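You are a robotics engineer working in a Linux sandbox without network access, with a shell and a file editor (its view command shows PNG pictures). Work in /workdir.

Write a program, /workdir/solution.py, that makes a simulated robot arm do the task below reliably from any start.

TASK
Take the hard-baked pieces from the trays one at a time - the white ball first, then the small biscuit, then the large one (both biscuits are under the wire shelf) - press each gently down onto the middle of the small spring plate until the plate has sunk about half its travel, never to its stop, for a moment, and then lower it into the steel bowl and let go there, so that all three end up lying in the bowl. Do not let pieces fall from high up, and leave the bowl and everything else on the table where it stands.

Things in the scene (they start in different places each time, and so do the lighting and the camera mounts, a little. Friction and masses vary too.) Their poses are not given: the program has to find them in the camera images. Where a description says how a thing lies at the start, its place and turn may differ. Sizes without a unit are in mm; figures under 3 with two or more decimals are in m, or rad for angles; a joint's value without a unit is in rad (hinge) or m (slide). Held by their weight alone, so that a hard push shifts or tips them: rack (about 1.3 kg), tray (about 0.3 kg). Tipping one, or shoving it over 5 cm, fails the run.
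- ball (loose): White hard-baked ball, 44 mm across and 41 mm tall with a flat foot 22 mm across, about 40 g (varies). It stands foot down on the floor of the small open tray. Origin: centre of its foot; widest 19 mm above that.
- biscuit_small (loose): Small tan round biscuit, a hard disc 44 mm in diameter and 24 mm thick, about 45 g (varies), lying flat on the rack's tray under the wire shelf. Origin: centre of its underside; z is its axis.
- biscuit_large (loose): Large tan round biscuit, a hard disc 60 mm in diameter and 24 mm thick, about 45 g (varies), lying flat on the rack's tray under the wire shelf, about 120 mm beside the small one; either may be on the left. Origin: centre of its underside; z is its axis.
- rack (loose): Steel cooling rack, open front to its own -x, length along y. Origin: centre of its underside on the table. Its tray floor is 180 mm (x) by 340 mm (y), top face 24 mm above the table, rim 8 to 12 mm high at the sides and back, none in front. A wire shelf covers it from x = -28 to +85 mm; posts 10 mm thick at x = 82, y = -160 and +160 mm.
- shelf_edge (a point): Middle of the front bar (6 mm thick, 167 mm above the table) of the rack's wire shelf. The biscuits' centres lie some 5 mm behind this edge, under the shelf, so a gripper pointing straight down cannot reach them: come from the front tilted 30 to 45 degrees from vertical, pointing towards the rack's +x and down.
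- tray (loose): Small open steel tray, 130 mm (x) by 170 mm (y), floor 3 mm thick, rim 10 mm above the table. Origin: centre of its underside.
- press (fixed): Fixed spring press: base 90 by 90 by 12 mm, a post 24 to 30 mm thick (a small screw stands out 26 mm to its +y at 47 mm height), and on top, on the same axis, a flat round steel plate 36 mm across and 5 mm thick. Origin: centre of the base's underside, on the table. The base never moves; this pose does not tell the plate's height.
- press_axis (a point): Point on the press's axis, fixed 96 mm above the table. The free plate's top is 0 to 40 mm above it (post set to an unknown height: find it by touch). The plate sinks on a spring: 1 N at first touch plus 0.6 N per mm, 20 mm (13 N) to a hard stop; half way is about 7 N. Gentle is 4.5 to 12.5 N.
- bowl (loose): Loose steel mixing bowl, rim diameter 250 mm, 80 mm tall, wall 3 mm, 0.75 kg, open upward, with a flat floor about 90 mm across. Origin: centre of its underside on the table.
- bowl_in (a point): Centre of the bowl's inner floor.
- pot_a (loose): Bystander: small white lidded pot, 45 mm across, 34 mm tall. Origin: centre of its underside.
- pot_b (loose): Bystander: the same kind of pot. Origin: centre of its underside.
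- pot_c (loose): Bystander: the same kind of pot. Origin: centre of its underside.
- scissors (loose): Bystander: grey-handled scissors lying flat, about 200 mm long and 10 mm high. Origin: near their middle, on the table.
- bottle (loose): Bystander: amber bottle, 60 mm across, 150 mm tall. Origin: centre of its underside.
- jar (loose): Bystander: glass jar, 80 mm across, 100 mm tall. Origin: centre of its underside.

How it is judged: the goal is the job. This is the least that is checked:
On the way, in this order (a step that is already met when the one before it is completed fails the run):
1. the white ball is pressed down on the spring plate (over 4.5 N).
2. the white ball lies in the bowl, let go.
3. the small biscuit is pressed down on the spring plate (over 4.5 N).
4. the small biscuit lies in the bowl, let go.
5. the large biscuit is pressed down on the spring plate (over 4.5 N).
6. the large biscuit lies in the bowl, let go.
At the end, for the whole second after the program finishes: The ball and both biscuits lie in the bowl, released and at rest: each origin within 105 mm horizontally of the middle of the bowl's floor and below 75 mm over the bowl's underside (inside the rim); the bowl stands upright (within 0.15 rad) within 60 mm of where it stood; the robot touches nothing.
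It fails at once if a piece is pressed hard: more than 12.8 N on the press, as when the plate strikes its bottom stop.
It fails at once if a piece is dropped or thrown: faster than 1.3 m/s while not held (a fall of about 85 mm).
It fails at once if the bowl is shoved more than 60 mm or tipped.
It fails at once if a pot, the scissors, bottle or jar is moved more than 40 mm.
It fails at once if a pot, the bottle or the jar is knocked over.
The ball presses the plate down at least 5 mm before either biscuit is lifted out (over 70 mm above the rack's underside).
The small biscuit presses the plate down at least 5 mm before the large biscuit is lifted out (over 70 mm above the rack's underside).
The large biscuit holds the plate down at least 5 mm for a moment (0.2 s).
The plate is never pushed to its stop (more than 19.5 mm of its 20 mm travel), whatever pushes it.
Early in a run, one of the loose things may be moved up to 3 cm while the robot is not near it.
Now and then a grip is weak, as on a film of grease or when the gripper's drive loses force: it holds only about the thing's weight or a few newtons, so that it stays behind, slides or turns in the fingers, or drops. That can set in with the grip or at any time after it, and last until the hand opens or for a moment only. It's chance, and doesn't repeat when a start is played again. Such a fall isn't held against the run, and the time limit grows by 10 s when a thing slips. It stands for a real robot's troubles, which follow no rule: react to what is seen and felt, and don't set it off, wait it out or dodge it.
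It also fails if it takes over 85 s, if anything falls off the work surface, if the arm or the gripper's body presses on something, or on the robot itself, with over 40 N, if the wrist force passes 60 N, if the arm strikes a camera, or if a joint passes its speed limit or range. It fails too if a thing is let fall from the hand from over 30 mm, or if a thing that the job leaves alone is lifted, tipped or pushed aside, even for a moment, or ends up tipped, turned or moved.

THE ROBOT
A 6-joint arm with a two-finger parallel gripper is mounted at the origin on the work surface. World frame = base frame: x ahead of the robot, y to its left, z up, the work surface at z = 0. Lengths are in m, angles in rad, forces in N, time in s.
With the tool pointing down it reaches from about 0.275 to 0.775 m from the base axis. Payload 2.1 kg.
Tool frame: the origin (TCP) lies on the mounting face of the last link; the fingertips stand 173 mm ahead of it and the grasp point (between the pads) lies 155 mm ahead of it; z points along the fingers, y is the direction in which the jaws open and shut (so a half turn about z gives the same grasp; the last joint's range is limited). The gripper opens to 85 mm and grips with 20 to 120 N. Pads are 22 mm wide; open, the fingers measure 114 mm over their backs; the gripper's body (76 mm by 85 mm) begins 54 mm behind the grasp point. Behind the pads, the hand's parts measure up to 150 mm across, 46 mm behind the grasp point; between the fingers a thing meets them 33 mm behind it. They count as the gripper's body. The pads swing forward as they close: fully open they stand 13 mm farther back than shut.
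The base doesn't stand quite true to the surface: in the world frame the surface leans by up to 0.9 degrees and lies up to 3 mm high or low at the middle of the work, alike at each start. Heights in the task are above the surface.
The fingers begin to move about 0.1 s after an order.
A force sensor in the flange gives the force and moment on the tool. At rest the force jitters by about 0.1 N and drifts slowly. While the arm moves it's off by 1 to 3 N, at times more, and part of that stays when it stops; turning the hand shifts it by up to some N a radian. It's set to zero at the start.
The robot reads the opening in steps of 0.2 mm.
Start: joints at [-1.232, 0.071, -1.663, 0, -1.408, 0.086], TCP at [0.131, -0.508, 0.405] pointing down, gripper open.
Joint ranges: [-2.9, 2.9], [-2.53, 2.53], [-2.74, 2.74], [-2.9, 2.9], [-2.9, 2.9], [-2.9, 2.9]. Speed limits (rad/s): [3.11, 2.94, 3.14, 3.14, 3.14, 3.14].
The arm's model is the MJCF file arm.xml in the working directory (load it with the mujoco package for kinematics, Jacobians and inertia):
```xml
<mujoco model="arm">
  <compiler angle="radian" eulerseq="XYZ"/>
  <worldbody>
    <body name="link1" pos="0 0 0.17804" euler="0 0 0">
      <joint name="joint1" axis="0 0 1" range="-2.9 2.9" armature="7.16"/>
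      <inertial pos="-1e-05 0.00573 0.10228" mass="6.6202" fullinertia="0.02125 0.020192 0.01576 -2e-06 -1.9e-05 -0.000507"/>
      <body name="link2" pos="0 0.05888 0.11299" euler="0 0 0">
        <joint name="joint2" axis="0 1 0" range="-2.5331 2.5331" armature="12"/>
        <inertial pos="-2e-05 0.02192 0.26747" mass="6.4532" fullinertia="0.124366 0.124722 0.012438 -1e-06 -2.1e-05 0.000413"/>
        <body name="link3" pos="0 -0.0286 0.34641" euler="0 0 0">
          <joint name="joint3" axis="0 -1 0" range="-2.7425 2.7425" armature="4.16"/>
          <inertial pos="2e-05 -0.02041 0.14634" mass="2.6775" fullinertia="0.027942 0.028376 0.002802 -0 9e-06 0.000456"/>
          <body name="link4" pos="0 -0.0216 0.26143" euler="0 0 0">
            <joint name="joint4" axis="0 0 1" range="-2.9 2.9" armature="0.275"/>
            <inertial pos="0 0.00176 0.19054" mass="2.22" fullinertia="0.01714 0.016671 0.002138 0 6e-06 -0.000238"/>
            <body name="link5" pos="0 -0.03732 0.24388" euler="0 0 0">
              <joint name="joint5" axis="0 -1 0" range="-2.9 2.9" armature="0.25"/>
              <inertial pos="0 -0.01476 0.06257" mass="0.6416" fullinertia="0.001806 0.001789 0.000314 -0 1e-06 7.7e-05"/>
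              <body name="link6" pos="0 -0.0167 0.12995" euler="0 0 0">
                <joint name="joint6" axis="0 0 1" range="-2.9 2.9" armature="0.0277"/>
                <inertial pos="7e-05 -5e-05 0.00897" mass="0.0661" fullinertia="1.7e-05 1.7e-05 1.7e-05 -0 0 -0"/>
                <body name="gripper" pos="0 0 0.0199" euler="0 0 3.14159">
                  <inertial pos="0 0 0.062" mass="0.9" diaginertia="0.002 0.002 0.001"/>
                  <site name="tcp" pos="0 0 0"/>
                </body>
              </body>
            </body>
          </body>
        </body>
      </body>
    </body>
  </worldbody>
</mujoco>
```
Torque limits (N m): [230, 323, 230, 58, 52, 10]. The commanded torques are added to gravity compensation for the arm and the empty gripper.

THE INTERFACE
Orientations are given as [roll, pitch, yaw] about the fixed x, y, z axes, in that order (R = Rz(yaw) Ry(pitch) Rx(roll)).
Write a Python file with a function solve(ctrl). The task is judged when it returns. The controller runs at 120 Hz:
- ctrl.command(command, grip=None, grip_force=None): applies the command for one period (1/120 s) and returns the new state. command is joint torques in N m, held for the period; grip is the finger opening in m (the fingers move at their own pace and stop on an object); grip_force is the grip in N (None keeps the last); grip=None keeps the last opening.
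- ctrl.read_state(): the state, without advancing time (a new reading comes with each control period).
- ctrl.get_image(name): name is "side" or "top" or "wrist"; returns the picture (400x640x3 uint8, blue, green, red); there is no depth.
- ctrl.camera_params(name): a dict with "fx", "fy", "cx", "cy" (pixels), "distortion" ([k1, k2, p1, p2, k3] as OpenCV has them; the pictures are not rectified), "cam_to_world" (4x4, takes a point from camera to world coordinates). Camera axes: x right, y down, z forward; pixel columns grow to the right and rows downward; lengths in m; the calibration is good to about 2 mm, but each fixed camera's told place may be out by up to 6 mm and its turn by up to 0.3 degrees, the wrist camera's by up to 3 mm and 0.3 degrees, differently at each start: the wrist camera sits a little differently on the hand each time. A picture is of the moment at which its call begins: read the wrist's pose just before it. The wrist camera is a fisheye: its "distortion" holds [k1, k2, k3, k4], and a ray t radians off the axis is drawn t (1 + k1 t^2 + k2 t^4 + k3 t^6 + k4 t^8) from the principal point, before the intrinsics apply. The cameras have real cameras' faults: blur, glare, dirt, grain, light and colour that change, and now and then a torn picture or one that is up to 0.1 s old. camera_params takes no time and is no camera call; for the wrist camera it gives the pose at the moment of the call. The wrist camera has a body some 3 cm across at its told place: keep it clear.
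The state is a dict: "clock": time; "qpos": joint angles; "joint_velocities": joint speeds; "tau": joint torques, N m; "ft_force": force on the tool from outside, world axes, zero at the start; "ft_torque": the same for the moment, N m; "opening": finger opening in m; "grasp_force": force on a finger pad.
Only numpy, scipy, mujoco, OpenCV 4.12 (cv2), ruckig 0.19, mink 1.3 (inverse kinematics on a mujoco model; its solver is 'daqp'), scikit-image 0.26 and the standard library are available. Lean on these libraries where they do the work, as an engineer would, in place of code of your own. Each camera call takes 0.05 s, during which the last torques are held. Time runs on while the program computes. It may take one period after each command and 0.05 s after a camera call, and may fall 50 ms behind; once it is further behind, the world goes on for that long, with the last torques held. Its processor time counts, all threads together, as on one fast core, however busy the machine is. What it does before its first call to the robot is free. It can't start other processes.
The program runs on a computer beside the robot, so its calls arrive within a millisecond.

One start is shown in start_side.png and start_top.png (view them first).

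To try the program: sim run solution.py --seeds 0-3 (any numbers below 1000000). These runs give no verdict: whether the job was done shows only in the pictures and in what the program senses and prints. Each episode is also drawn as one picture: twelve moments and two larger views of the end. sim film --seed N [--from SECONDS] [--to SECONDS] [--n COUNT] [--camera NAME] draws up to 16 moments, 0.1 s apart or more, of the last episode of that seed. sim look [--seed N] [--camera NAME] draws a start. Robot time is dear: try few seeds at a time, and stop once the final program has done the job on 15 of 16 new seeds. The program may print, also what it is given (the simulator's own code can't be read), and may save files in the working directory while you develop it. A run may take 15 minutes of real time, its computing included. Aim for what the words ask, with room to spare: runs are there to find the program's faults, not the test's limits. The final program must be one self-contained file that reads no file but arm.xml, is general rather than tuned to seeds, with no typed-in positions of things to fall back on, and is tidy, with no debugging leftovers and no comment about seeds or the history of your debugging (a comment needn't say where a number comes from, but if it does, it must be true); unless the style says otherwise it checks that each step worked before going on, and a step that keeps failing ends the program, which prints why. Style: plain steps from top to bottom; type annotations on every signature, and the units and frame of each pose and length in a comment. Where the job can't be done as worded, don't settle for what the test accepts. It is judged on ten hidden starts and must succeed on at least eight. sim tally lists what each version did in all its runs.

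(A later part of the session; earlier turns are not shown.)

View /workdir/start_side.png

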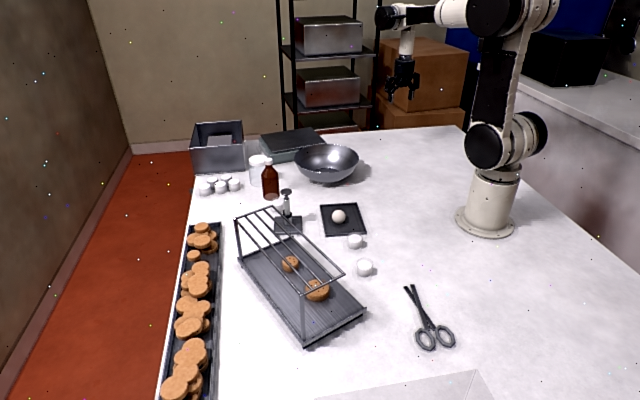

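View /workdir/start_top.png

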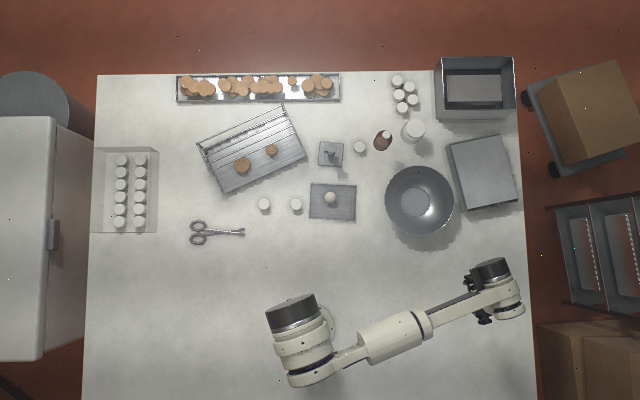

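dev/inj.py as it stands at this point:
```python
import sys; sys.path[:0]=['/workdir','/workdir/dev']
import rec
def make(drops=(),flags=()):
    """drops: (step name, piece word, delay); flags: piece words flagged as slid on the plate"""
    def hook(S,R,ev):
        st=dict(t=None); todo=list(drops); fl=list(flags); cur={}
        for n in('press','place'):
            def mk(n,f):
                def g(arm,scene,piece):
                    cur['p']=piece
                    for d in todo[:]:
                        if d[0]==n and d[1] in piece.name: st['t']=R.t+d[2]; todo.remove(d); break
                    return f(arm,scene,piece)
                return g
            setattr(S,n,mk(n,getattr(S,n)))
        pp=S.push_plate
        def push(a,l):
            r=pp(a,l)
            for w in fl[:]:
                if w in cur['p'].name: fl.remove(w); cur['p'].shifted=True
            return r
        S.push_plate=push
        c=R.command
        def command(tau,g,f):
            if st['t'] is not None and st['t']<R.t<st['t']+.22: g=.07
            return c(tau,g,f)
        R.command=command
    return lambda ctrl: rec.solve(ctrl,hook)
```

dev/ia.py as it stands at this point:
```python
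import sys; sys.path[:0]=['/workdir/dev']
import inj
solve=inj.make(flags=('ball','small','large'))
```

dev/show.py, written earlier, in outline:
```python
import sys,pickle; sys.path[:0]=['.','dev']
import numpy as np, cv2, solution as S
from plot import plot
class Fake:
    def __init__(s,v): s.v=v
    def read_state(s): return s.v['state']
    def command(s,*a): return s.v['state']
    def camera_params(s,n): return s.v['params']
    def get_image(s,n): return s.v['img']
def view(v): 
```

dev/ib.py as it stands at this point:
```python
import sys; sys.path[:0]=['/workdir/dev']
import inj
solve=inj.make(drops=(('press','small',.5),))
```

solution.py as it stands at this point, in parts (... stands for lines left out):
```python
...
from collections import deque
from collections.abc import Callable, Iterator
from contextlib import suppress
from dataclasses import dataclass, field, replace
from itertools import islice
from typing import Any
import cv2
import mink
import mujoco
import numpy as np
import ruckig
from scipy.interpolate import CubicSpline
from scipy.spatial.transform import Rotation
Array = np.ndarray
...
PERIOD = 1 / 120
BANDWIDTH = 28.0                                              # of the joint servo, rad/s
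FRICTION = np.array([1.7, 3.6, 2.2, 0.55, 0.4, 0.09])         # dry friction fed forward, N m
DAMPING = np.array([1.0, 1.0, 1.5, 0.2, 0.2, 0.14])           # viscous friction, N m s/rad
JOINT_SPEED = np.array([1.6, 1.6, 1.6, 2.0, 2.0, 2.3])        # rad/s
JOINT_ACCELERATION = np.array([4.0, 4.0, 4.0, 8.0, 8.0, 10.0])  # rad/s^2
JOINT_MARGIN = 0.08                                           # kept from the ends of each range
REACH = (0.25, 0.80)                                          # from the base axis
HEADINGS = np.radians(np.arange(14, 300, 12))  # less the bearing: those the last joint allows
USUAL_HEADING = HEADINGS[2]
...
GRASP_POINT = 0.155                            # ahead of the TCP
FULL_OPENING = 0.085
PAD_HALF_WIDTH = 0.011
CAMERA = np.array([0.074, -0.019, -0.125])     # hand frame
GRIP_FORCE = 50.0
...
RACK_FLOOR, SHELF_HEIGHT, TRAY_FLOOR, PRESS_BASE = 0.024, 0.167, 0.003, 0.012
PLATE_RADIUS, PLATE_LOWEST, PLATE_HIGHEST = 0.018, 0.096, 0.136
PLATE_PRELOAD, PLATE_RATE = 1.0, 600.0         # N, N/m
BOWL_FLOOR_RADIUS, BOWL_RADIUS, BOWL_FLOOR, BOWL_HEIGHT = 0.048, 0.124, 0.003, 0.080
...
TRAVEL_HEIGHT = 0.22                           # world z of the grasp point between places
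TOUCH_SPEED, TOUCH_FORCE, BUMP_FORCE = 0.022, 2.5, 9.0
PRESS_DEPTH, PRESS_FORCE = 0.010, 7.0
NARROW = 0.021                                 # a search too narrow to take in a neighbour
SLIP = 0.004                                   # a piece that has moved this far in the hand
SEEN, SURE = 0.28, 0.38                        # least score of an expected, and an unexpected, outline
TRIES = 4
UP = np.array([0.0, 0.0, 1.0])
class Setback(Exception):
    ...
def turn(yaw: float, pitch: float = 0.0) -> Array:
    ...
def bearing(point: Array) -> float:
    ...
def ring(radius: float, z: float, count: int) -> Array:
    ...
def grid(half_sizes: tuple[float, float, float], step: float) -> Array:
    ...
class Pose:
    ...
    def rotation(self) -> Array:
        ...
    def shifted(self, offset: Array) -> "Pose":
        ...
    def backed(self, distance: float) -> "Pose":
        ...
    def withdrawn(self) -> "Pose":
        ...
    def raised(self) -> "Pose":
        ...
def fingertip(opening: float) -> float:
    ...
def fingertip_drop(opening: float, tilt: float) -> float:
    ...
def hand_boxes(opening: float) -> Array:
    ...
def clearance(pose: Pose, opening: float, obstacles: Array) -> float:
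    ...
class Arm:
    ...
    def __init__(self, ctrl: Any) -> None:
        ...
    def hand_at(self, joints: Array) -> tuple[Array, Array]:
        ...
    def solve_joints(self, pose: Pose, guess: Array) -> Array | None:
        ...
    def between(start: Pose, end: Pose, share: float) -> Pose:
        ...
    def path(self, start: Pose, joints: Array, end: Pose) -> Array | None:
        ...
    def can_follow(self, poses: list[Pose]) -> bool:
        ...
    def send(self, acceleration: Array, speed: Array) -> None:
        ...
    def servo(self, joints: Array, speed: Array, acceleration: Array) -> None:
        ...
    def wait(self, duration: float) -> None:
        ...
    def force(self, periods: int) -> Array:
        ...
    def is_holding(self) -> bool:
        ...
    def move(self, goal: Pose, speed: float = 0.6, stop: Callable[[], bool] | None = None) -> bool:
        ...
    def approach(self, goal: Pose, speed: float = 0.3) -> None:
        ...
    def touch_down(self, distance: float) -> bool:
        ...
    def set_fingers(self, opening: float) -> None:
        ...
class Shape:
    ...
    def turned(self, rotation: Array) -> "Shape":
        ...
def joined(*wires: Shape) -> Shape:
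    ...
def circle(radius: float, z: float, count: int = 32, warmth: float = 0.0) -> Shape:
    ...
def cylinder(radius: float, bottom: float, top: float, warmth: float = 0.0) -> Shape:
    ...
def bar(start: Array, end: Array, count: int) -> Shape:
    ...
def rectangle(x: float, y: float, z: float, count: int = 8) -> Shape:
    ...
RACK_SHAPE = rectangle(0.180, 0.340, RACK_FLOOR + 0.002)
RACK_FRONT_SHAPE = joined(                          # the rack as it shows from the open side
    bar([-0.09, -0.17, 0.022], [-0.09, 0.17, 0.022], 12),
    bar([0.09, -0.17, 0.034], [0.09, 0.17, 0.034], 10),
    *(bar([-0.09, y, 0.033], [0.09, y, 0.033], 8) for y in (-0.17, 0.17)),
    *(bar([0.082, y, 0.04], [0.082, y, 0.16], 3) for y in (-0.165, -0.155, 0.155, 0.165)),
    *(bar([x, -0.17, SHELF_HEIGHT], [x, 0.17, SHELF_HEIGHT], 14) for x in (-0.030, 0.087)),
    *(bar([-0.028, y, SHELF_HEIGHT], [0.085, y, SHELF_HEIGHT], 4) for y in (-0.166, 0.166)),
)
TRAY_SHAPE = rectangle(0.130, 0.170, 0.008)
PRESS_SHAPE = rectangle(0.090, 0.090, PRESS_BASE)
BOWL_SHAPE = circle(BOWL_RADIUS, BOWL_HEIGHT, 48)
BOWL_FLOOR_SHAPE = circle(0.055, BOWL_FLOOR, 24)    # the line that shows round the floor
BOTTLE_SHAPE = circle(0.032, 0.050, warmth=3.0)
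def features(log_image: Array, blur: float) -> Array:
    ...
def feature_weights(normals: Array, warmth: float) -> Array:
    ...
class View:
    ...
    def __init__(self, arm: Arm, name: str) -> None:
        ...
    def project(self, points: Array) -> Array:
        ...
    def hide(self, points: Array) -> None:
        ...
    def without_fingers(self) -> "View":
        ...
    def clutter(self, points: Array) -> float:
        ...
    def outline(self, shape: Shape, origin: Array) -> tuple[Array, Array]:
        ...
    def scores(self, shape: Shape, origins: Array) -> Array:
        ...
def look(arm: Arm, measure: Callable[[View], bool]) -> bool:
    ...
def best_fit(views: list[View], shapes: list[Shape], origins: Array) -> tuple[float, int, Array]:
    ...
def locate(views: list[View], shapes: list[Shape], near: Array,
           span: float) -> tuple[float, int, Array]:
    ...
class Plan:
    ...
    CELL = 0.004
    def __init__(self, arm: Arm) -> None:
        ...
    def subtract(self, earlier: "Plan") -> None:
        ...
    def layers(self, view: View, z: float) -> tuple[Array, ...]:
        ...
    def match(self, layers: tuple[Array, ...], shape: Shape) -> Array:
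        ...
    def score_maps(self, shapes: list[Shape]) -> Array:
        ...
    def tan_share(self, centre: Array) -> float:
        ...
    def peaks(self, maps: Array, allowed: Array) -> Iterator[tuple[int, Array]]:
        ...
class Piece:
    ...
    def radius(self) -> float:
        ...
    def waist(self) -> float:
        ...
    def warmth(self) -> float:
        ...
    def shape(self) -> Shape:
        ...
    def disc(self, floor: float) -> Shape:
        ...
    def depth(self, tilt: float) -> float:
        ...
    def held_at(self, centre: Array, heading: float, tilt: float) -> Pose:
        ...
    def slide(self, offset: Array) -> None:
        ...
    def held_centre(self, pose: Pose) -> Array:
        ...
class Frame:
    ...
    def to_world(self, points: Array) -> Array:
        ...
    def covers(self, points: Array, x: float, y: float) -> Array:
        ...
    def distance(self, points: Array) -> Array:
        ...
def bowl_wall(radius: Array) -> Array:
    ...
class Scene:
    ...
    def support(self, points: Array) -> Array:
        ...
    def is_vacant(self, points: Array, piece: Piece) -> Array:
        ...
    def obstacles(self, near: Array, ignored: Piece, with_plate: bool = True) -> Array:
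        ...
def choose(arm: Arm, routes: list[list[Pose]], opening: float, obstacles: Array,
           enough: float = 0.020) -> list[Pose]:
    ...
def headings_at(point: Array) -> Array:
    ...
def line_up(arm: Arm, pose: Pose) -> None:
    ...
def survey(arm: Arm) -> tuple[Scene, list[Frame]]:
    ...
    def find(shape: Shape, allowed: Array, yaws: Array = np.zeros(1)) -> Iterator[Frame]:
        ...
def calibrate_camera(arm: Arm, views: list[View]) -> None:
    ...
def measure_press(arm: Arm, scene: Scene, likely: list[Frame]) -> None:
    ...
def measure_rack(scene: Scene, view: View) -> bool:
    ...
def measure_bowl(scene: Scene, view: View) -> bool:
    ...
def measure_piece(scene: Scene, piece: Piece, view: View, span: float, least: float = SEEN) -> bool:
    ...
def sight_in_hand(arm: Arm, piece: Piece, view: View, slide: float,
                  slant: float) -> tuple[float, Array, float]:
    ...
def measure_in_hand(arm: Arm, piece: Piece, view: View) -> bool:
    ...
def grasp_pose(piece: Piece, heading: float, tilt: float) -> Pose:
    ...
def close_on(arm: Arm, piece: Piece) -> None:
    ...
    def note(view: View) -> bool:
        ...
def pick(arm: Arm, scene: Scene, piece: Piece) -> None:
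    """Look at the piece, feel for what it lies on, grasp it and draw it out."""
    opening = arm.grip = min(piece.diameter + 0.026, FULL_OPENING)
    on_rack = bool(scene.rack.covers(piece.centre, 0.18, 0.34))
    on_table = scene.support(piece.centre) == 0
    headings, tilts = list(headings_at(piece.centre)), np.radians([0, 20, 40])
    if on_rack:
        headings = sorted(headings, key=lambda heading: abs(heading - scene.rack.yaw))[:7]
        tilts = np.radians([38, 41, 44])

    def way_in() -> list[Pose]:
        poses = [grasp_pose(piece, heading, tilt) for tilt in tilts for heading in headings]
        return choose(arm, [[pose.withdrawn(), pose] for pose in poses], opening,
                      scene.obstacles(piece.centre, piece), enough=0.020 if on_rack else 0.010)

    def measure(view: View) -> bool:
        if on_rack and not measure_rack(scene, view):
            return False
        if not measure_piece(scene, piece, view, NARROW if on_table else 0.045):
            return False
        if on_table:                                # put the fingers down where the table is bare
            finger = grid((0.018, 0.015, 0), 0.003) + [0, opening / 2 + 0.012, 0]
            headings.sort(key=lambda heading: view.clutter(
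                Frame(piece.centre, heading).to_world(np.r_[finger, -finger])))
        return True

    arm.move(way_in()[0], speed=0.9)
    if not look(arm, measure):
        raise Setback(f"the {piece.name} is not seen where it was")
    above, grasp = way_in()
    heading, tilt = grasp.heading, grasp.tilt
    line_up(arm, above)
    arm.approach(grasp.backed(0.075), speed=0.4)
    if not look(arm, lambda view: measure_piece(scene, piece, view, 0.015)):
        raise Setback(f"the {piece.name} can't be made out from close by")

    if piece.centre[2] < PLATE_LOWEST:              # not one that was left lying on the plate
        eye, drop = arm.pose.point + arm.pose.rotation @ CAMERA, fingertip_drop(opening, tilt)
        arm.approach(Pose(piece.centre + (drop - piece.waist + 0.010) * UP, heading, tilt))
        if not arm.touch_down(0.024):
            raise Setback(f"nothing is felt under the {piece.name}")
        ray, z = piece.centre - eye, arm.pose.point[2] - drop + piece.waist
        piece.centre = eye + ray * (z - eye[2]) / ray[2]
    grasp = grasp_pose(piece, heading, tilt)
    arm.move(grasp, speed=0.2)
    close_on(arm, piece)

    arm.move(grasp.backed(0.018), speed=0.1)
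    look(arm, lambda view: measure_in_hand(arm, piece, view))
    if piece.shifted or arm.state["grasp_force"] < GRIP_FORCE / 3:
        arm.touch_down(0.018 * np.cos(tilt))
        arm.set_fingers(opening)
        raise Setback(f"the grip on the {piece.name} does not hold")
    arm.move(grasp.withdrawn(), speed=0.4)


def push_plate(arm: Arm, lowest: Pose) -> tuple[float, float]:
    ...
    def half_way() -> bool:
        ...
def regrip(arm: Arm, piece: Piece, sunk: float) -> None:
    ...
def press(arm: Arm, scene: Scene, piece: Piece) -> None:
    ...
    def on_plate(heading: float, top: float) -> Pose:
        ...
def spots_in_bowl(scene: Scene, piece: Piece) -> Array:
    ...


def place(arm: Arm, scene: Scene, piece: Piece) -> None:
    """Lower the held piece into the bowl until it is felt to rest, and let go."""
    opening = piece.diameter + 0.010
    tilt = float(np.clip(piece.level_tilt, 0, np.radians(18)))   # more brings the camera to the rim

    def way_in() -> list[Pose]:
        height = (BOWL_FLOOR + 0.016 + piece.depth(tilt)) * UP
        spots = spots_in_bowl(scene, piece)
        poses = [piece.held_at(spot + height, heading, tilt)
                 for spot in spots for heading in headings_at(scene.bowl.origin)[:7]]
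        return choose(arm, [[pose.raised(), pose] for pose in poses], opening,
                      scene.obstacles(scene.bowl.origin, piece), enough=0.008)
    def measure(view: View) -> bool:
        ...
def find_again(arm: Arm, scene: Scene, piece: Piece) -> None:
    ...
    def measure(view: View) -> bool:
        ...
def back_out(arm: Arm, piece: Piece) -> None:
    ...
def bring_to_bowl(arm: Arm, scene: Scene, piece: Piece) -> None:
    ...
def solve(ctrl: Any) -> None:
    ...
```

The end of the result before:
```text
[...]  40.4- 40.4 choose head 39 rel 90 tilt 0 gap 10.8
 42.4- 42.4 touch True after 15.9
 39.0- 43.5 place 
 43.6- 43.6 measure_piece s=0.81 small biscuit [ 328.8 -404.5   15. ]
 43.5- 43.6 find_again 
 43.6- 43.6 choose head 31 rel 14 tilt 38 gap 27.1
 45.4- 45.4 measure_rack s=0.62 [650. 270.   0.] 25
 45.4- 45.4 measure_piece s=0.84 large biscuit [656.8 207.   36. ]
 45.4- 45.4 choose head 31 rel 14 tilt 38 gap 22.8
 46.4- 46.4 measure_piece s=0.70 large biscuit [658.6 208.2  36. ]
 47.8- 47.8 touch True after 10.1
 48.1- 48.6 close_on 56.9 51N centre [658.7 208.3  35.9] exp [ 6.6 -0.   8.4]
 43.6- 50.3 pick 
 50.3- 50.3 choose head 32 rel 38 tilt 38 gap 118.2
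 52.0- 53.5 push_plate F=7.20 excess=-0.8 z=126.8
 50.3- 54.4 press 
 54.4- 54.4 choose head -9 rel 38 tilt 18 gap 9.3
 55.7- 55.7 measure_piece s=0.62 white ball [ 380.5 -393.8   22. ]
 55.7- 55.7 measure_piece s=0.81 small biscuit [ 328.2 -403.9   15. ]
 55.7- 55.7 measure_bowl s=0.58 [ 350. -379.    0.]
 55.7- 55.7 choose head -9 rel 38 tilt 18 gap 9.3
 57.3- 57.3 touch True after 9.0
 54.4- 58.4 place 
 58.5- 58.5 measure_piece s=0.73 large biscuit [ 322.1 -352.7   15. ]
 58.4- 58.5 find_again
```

```bash
cd /workdir; python - <<'E'
s=open('solution.py').read()
def rep(a,b,n=1):
    global s
    assert s.count(a)>=1,a
    s=s.replace(a,b)
rep('''    def way_in() -> list[Pose]:
        poses = [grasp_pose''','''    def way_in(enough: float) -> list[Pose]:
        poses = [grasp_pose''')
rep("scene.obstacles(piece.centre, piece), enough=0.020 if on_rack else 0.010)","scene.obstacles(piece.centre, piece), enough)")
rep("arm.move(way_in()[0], speed=0.9)","arm.move(way_in(0.020 if on_rack else 0.001)[0], speed=0.9)")
rep("above, grasp = way_in()","above, grasp = way_in(0.020 if on_rack else 0.008)")
open('solution.py','w').write(s)
E
mk(){ printf "import sys; sys.path[:0]=['/workdir/dev']\nimport inj\nsolve=inj.make($2)\n" > dev/$1.py; }
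mk ia "drops=(('press','ball',.2),)"; mk ib "drops=(('press','small',.2),('place','large',.25))"
sim run dev/ia.py --seeds 8-9; sim run dev/ib.py --seeds 10; python dev/show.py 95097 58 61 >/dev/null; ls -t data | head -3
```

View /workdir/pics/m1.png

```text
seed 8: ran (72.57 s, 0.94 s of it while the program computed)
  peaks (forces smoothed over 0.04 s; joint_speed as a share of its limit): {'wrist_N': 11.37, 'joint_speed': 0.71}
  printed:
    Setback: the grip on the white ball does not hold
    Setback: the piece slipped in the fingers on the way
    All three pieces are pressed and lie in the bowl.
    key 89932 end 71.0417 |   4.0- 10.6 pick SETBACK the grip on the white ball does not hold ;  17.5- 18.4 press SETBACK the piece slipped in the fingers on the way
seed 9: stopped at 20.88 s: the force at the wrist passed 60 N (20.88 s, 0.72 s of it while the program computed)
  peaks (forces smoothed over 0.04 s; joint_speed as a share of its limit): {'wrist_N': 61.9, 'joint_speed': 0.72}
  printed:
    Setback: the piece slipped in the fingers on the way
seed 8 drawn, picture: /workdir/pics/film_28_8.png
seed 9 drawn, picture: /workdir/pics/film_28_9.png
2 run
seed 10: ran (86.04 s, 0.61 s of it while the program computed)
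  peaks (forces smoothed over 0.04 s; joint_speed as a share of its limit): {'wrist_N': 9.86, 'joint_speed': 0.72}
  printed:
    Setback: the piece slipped in the fingers on the way
    Setback: the grip on the large biscuit does not hold
    Setback: the grip on the large biscuit does not hold
    Setback: the piece slipped in the fingers on the way
    All three pieces are pressed and lie in the bowl.
    key 94795 end 84.5333 |  27.2- 28.1 press SETBACK the piece slipped in the fingers on the way ;  56.2- 63.1 pick SETBACK the grip on the large biscuit does not hold ;  64.9- 70.7 pick SETBACK the grip on the large biscuit does not hold ;  82.0- 82.8 place SETBACK the piece slipped in the fingers on the way
seed 10 drawn, picture: /workdir/pics/film_29_10.png
1 run
run_94795.pkl
run_89932.pkl
run_54768.pkl
```

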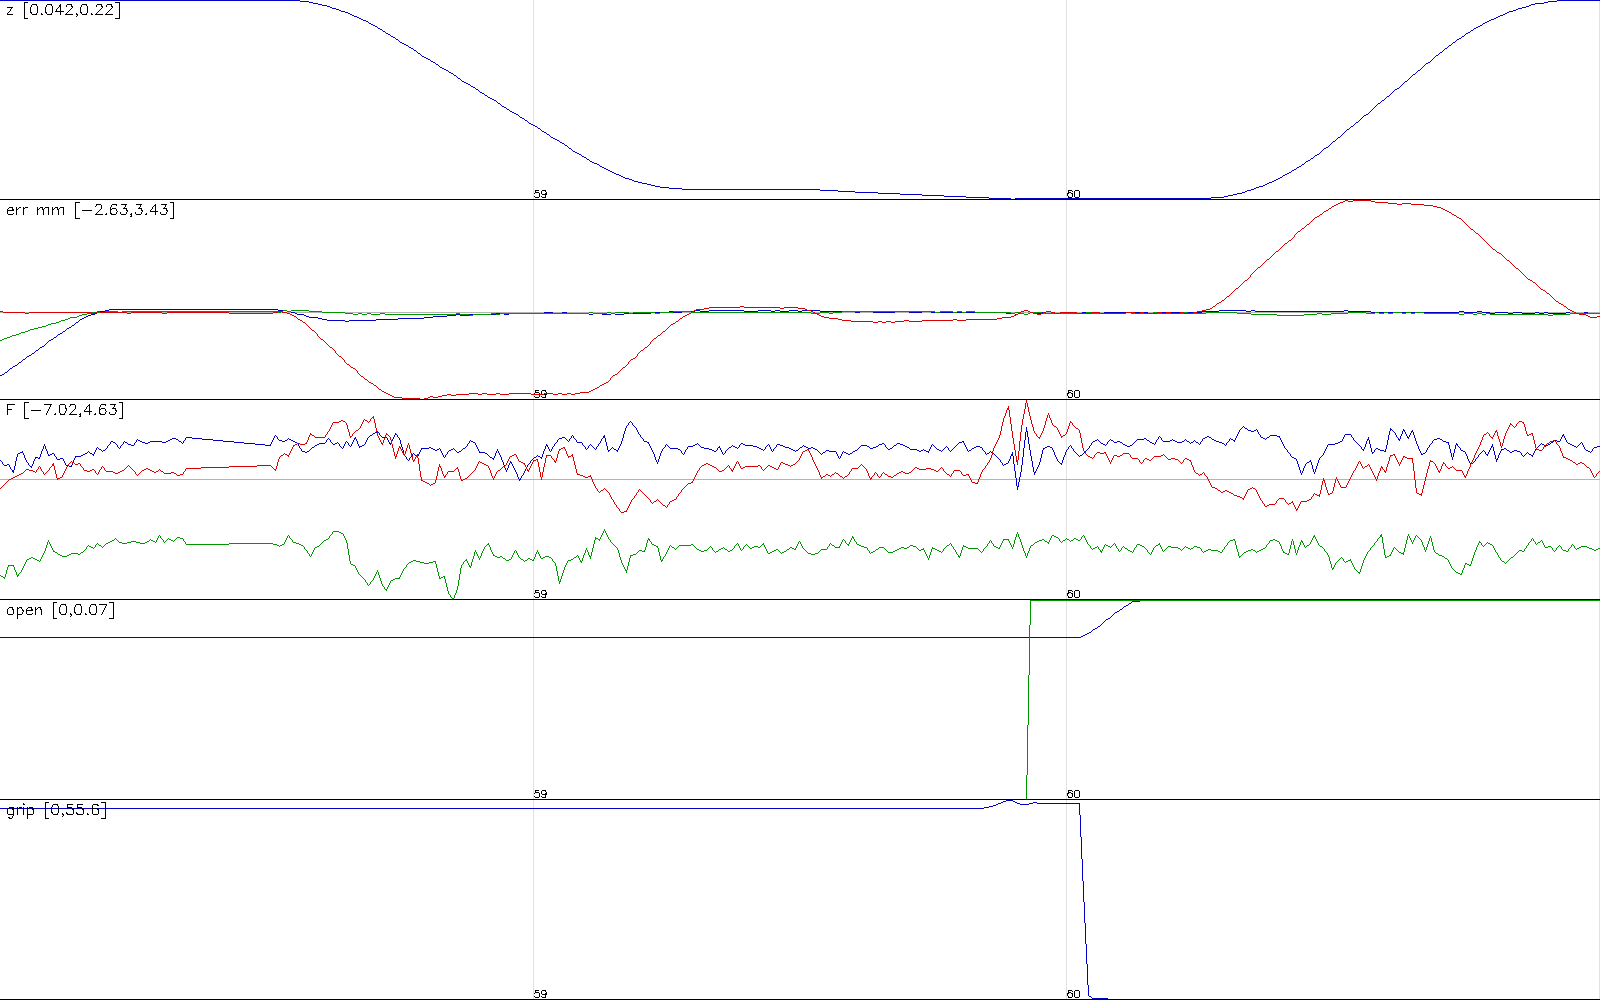

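```bash
cd /workdir; python dev/show.py 89932 0 42 | grep -v measure_in; sim film --seed 9 --from 10.5 --to 20.9 --n 16 --camera wrist; python dev/show.py 94795 20 85| grep -v measure_in;  python dev/show.py 94795 27 72 >/dev/null
```

View /workdir/pics/film_28_9.png

View /workdir/pics/m0.png

```text
  0.0-  0.4 survey 
  4.0-  4.0 calibrate_camera [3.  0.5 1.8]
  0.4-  4.0 measure_press s=0.63 [667.8 -42.8   0. ] top 106.0 z 8.0
  4.0-  4.0 choose head 38 rel 38 tilt 0 gap 11.1
  5.3-  5.3 measure_piece s=0.76 white ball [467.4  10.6  22. ]
  5.3-  5.3 choose head 38 rel 37 tilt 0 gap 10.8
  6.2-  6.2 measure_piece s=0.76 white ball [468.   10.6  22. ]
  7.5-  7.5 touch True after 8.6
  8.3-  8.3 sight_in_hand 0.52 [0.  1.  4.5] 0
  7.8-  8.3 close_on 41.4 51N centre [467.7  10.2  23.4] exp [ 0.  -0.   4.5]
  8.9-  8.9 sight_in_hand 0.20 [0.  4.  7.5] 0
  8.9-  8.9 sight_in_hand 0.60 [-0.   0.  23.5] 0
 10.1- 10.1 touch False after 18.0
  4.0- 10.6 pick SETBACK the grip on the white ball does not hold
 10.6- 12.3 back_out 
 12.4- 12.4 measure_piece s=0.76 white ball [467.1  10.8  22. ]
 12.3- 12.4 find_again 
 12.4- 12.4 choose head 39 rel 38 tilt 0 gap 10.6
 12.9- 12.9 measure_piece s=0.75 white ball [467.1  10.8  22. ]
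 12.9- 12.9 choose head 39 rel 38 tilt 0 gap 10.6
 13.9- 13.9 measure_piece s=0.77 white ball [467.7  10.8  22. ]
 15.1- 15.1 touch True after 8.6
 16.0- 16.0 sight_in_hand 0.51 [0.  1.  4.5] 0
 15.4- 16.0 close_on 41.4 50N centre [467.4  10.4  23.4] exp [0.  0.  4.5]
 16.6- 16.6 sight_in_hand 0.51 [0.  2.  5.5] 0
 16.6- 16.6 sight_in_hand 0.51 [0.  2.  5.5] 0
 12.4- 17.5 pick 
 17.5- 17.5 choose head 34 rel 38 tilt 0 gap 120.9
 17.5- 18.4 press SETBACK the piece slipped in the fingers on the way
 18.4- 20.0 back_out 
 20.1- 20.1 measure_piece s=0.12 white ball [667.8 -42.8 125. ]
 20.1- 20.1 measure_piece s=0.27 white ball [656.6 -38.9  31. ]
 20.4- 20.4 measure_piece s=0.13 white ball [667.8 -42.8 125. ]
 20.4- 20.4 measure_piece s=0.28 white ball [656.6 -38.9  31. ]
 20.6- 20.6 measure_piece s=0.12 white ball [667.8 -42.8 125. ]
 20.6- 20.6 measure_piece s=0.28 white ball [656.6 -38.9  31. ]
 20.0- 22.8 find_again 
 22.8- 22.8 choose head 56 rel 38 tilt 0 gap 29.3
 24.7- 24.7 measure_piece s=0.43 white ball [562. 199.  19.]
 24.7- 24.7 choose head 44 rel 25 tilt 0 gap 29.7
 26.0- 26.0 measure_piece s=0.45 white ball [563.8 199.6  19. ]
 27.2- 27.2 touch True after 7.7
 28.1- 28.1 sight_in_hand 0.44 [0.  2.  4.5] 0
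 27.5- 28.1 close_on 41.4 50N centre [563.3 198.9  21.3] exp [-0.   0.   4.5]
 28.7- 28.7 sight_in_hand 0.44 [0.  2.  5.5] 0
 28.7- 28.7 sight_in_hand 0.44 [0.  2.  5.5] 0
 22.8- 29.6 pick 
 29.6- 29.6 choose head 34 rel 38 tilt 0 gap 120.9
 30.7- 30.7 sight_in_hand 0.36 [0.  2.  6.5] 0
 30.7- 30.7 sight_in_hand 0.36 [0.  2.  6.5] 0
 31.3- 34.3 push_plate F=7.14 excess=0.2 z=116.7
 34.4- 34.4 sight_in_hand 0.47 [0.  2.  6.5] 0
 34.4- 34.4 sight_in_hand 0.47 [0.  2.  6.5] 0
 29.6- 35.2 press 
 35.2- 35.2 choose head 3 rel 37 tilt 0 gap 9.5
 36.4- 36.4 sight_in_hand 0.38 [ 0.  -0.   6.5] 0
 36.4- 36.4 sight_in_hand 0.40 [0.  2.  9.5] 0
 36.4- 36.4 measure_bowl s=0.73 [ 488.  -340.4    0. ]
 36.4- 36.4 choose head 3 rel 37 tilt 0 gap 9.5
 38.3- 38.3 touch True after 15.6
 35.2- 39.4 place 
 39.5- 39.5 measure_piece s=0.69 white ball [ 520.6 -349.4   22. ]
 39.4- 39.5 find_again 
 39.5- 39.5 choose head 52 rel 26 tilt 44 gap 22.8
 41.0- 41.0 measure_rack s=0.61 [566. 348.   0.] 53
 41.0- 41.0 measure_piece s=0.85 small biscuit [607.4 296.2  36. ]
 41.0- 41.0 choose head 52 rel 26 tilt 38 gap 20.9
picture: /workdir/pics/part_0_9.png
 16.3- 20.3 place 
 20.4- 20.4 measure_piece s=0.68 white ball [ 464.  -238.6   22. ]
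 20.3- 20.4 find_again 
 20.4- 20.4 choose head 46 rel 14 tilt 44 gap 21.2
 21.9- 21.9 measure_rack s=0.77 [630. 316.   0.] 35
 21.9- 21.9 measure_piece s=0.87 small biscuit [574.8 359.   36. ]
 21.9- 21.9 choose head 46 rel 14 tilt 41 gap 23.6
 23.3- 23.3 measure_piece s=0.83 small biscuit [575.4 360.2  36. ]
 24.7- 24.7 touch True after 9.1
 25.5- 25.5 sight_in_hand 0.57 [8.5 2.  9.7] 0
 24.9- 25.5 close_on 41.0 49N centre [574.5 359.1  36.9] exp [ 8.5 -0.   9.7]
 26.1- 26.1 sight_in_hand 0.53 [7.8 2.  9. ] 8
 26.1- 26.1 sight_in_hand 0.53 [7.8 2.  9. ] 8
 20.4- 27.2 pick 
 27.2- 27.2 choose head 25 rel 38 tilt 41 gap 61.2
 27.2- 28.1 press SETBACK the piece slipped in the fingers on the way
 28.1- 29.8 back_out 
 29.9- 29.9 measure_piece s=0.17 small biscuit [621.4 -17.5  12. ]
 30.1- 30.1 measure_piece s=0.16 small biscuit [621.4 -17.5  12. ]
 30.4- 30.4 measure_piece s=0.16 small biscuit [621.4 -17.5  12. ]
 29.8- 32.6 find_again 
 32.6- 32.6 choose head 33 rel 26 tilt 0 gap 1.4
 34.6- 34.6 measure_piece s=0.87 small biscuit [564.4  68.6  12. ]
 34.6- 34.6 choose head 177 rel 170 tilt 0 gap 19.7
 36.9- 36.9 measure_piece s=0.83 small biscuit [564.4  69.8  12. ]
 38.2- 38.2 touch True after 8.2
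 39.0- 39.0 sight_in_hand 0.52 [ 0.   2.  11.5] 0
 38.5- 39.0 close_on 41.2 49N centre [565.   69.9  13.8] exp [0.  0.  9.5]
 39.6- 39.6 sight_in_hand 0.48 [ 0.   2.  14.5] -8
 39.6- 39.6 sight_in_hand 0.53 [0.  2.  9.5] 24
 32.6- 40.5 pick 
 40.5- 40.5 choose head 25 rel 38 tilt 0 gap 80.5
 42.0- 42.0 sight_in_hand 0.41 [ 0.   2.  14.5] 8
 42.0- 42.0 sight_in_hand 0.56 [ 0.  -1.  14.5] -24
 42.7- 44.5 push_plate F=5.21 excess=-0.5 z=123.7
 44.6- 44.6 sight_in_hand 0.55 [-1.2 -1.  17.2] 0
 44.6- 44.6 sight_in_hand 0.60 [-3.7  2.  22.7] 16
 46.1- 46.1 sight_in_hand 0.39 [0.  2.  5.5] 0
 45.7- 46.1 close_on 41.6 50N centre [ 638.  -152.4  110.3] exp [0.  0.  9.5]
 44.6- 46.1 regrip 
 46.6- 48.4 push_plate F=5.63 excess=1.0 z=112.8
 48.5- 48.5 sight_in_hand 0.40 [0.  2.  5.5] -8
 48.5- 48.5 sight_in_hand 0.50 [0.  0.  4.5] -24
 49.0- 50.9 push_plate F=6.88 excess=-0.7 z=110.9
 51.0- 51.0 sight_in_hand 0.40 [0.  2.  5.5] -8
 51.0- 51.0 sight_in_hand 0.49 [0.  0.  4.5] -24
 40.5- 51.8 press 
 51.8- 51.8 choose head 58 rel 90 tilt 0 gap 10.0
 52.8- 52.8 sight_in_hand 0.42 [0.  2.  2.5] -8
 52.8- 52.8 sight_in_hand 0.51 [-0.  -1.   2.5] -24
 52.8- 52.8 measure_piece s=0.61 white ball [ 464.  -239.2   22. ]
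 52.8- 52.8 measure_bowl s=0.39 [ 429.4 -229.8    0. ]
 52.8- 52.8 choose head 58 rel 90 tilt 0 gap 10.0
 54.9- 54.9 touch True after 20.3
 51.8- 56.1 place 
 56.2- 56.2 measure_piece s=0.76 small biscuit [ 418.5 -264.9   15. ]
 56.1- 56.2 find_again 
 56.2- 56.2 choose head 36 rel 14 tilt 38 gap 25.2
 57.8- 57.8 measure_rack s=0.64 [628. 320.   0.] 33
 57.8- 57.8 measure_piece s=0.87 large biscuit [648.6 253.6  36. ]
 57.8- 57.8 choose head 36 rel 14 tilt 38 gap 23.4
 58.8- 58.8 measure_piece s=0.85 large biscuit [649.2 254.2  36. ]
 60.2- 60.2 touch True after 9.9
 61.0- 61.0 sight_in_hand 0.58 [6.  2.  7.6] 0
 60.5- 61.0 close_on 57.3 43N centre [649.1 254.1  36.1] exp [6.6 0.  8.4]
 61.6- 61.6 sight_in_hand 0.31 [ 7.8 -1.  10. ] 0
 61.6- 61.6 sight_in_hand 0.57 [14.6 -0.  18.7] -8
 62.6- 62.6 touch False after 14.2
 56.2- 63.1 pick SETBACK the grip on the large biscuit does not hold
 63.1- 64.8 back_out 
 64.9- 64.9 measure_piece s=0.88 large biscuit [649.1 254.1  36. ]
 64.8- 64.9 find_again 
 64.9- 64.9 choose head 35 rel 14 tilt 38 gap 23.0
 65.5- 65.5 measure_rack s=0.64 [628. 320.   0.] 33
 65.5- 65.5 measure_piece s=0.88 large biscuit [649.1 252.9  36. ]
 65.5- 65.5 choose head 35 rel 14 tilt 38 gap 23.5
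 66.5- 66.5 measure_piece s=0.85 large biscuit [649.7 254.1  36. ]
 67.9- 67.9 touch True after 9.7
 68.7- 68.7 sight_in_hand 0.60 [ 6.6 -1.   8.4] 0
 68.2- 68.7 close_on 57.1 51N centre [649.3 253.8  36.3] exp [6.6 0.  8.4]
 69.3- 69.3 sight_in_hand 0.35 [ 8.4 -1.  10.8] 8
 69.3- 69.3 sight_in_hand 0.65 [18.3 -0.  23.4] -16
 70.3- 70.3 touch False after 14.2
 64.9- 70.7 pick SETBACK the grip on the large biscuit does not hold
 70.7- 72.5 back_out 
 72.6- 72.6 measure_piece s=0.88 large biscuit [642.1 247.8  36. ]
 72.5- 72.6 find_again 
 72.6- 72.6 choose head 35 rel 14 tilt 38 gap 30.4
 73.1- 73.1 measure_rack s=0.66 [630. 320.  -0.] 35
 73.1- 73.1 measure_piece s=0.89 large biscuit [642.1 248.4  36. ]
 73.1- 73.1 choose head 35 rel 14 tilt 38 gap 34.5
 74.1- 74.1 measure_piece s=0.84 large biscuit [642.7 249.   36. ]
 75.5- 75.5 touch True after 9.9
 76.3- 76.3 sight_in_hand 0.59 [ 6.6 -1.   8.4] 0
 75.8- 76.3 close_on 57.1 51N centre [642.6 248.9  36.1] exp [ 6.6 -0.   8.4]
 77.0- 77.0 sight_in_hand 0.47 [6.6 2.  8.4] 0
 77.0- 77.0 sight_in_hand 0.47 [6.6 2.  8.4] 0
 72.6- 78.0 pick 
 78.0- 78.0 choose head 25 rel 38 tilt 38 gap 59.7
 79.2- 79.2 sight_in_hand 0.44 [6.6 1.  8.4] 8
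 79.2- 79.2 sight_in_hand 0.44 [6.6 1.  8.4] 8
 80.0- 81.1 push_plate F=6.93 excess=0.2 z=119.4
 81.2- 81.2 sight_in_hand 0.48 [4.7 0.  6. ] 0
 81.2- 81.2 sight_in_hand 0.48 [4.7 0.  6. ] 0
 78.0- 82.0 press 
 82.0- 82.0 choose head -2 rel 24 tilt 18 gap 8.8
 82.0- 82.8 place SETBACK the piece slipped in the fingers on the way
 82.8- 84.4 back_out 
 84.5- 84.5 measure_piece s=0.80 large biscuit [ 437.2 -215.6   15. ]
 84.4- 84.5 find_again
```

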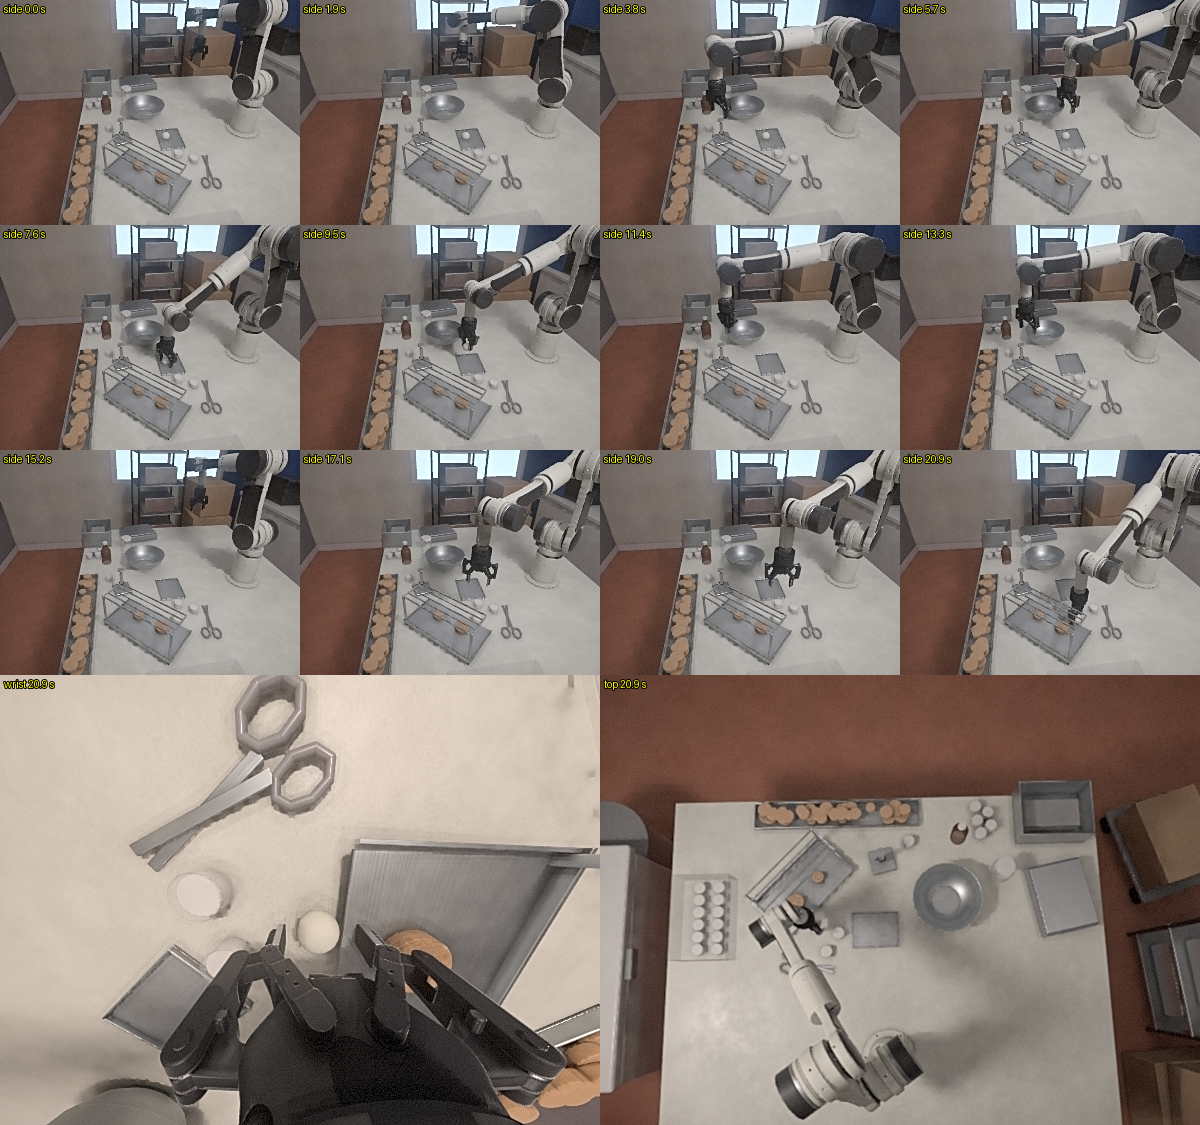

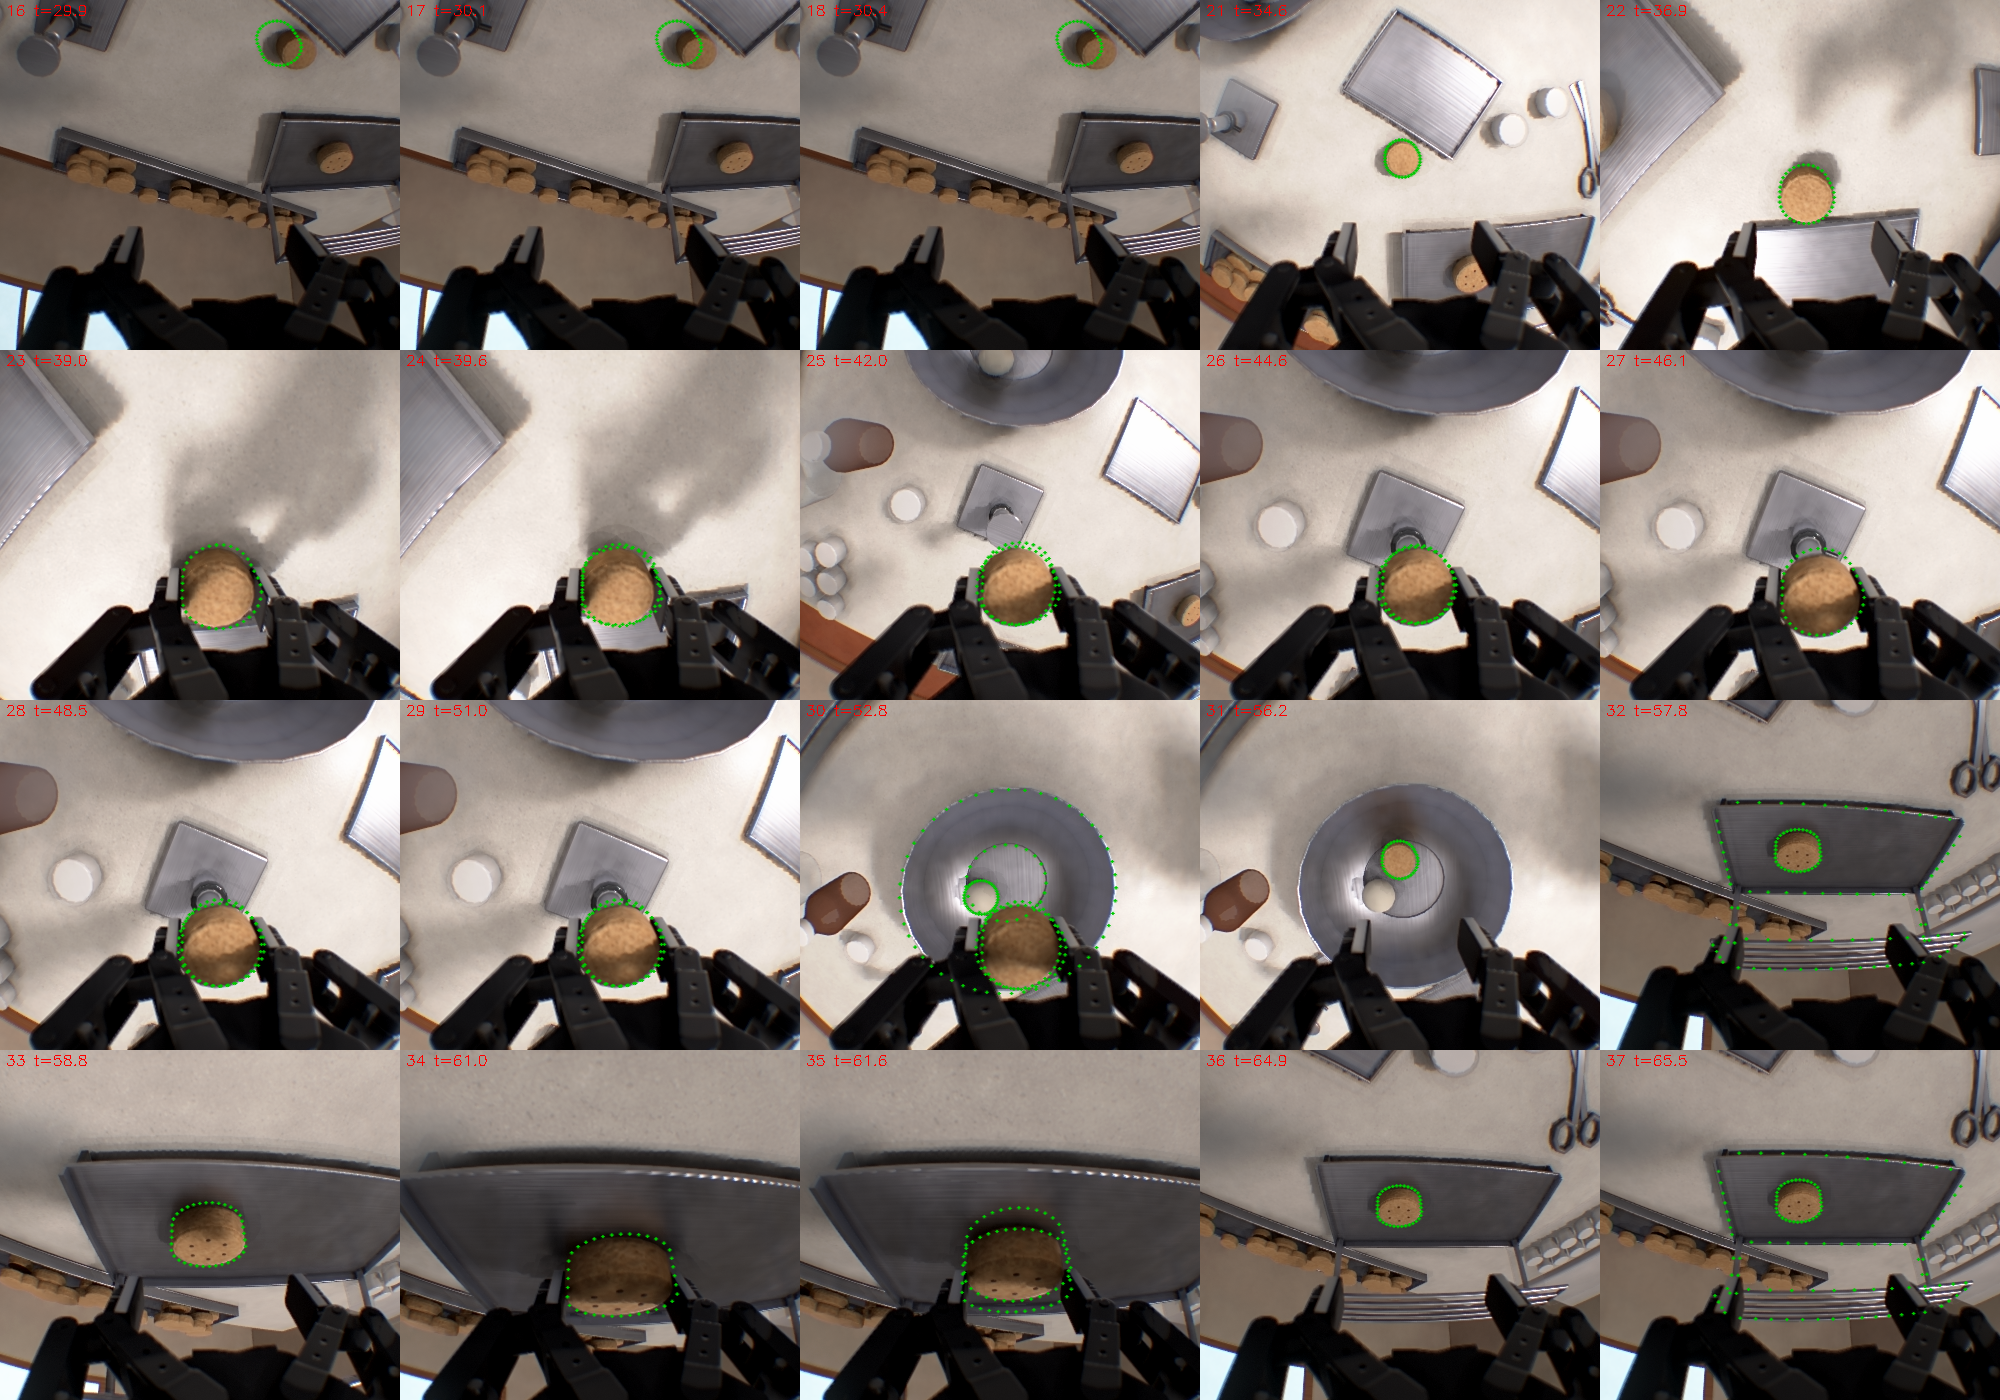

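```bash
cd /workdir; cat > dev/t6.py <<'E'
import sys; sys.path[:0]=['.','dev']
from show import *
np.set_printoptions(precision=2,suppress=True,linewidth=200)
from solution import *
items=[]
for k in (94795,89932,95097,54768):
    D=load(k); last=list({f['call']:f for f in D['fits']}.values())
    for f in last:
        P=f['shape'][0]
        if f['by']=='measure_piece' and len(P)==96 and f['score']>.55:
            V=view(D['views'][f['views'][0]]).without_fingers()
            if V.hand[2]<.15: items.append((V,np.ptp(P[:,0])/2,f['origin']))
print(len(items))
for dr in(0,.0007,.0014):
  for c in(0,.002,.003,.004,.005,.006):
    r_=[]
    for V,r,o in items:
        r-=dr; sh=Shape(np.vstack([ring(r-c,-.012,48),ring(r,-.012+c,48),ring(r,.012-c,48),ring(r-c,.012,48)]),None,2.)
        r_.append(best_fit([V],[sh],o+grid((.004,.002,0),.0005))[0])
    print(dr,c,round(np.mean(r_),3))
E
python dev/t6.py
```

```text
11
0 0 0.774
0 0.002 0.827
0 0.003 0.835
0 0.004 0.821
0 0.005 0.783
0 0.006 0.727
0.0007 0 0.795
0.0007 0.002 0.826
0.0007 0.003 0.818
0.0007 0.004 0.787
0.0007 0.005 0.736
0.0007 0.006 0.67
0.0014 0 0.792
0.0014 0.002 0.801
0.0014 0.003 0.777
0.0014 0.004 0.733
0.0014 0.005 0.672
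0.0014 0.006 0.603
```

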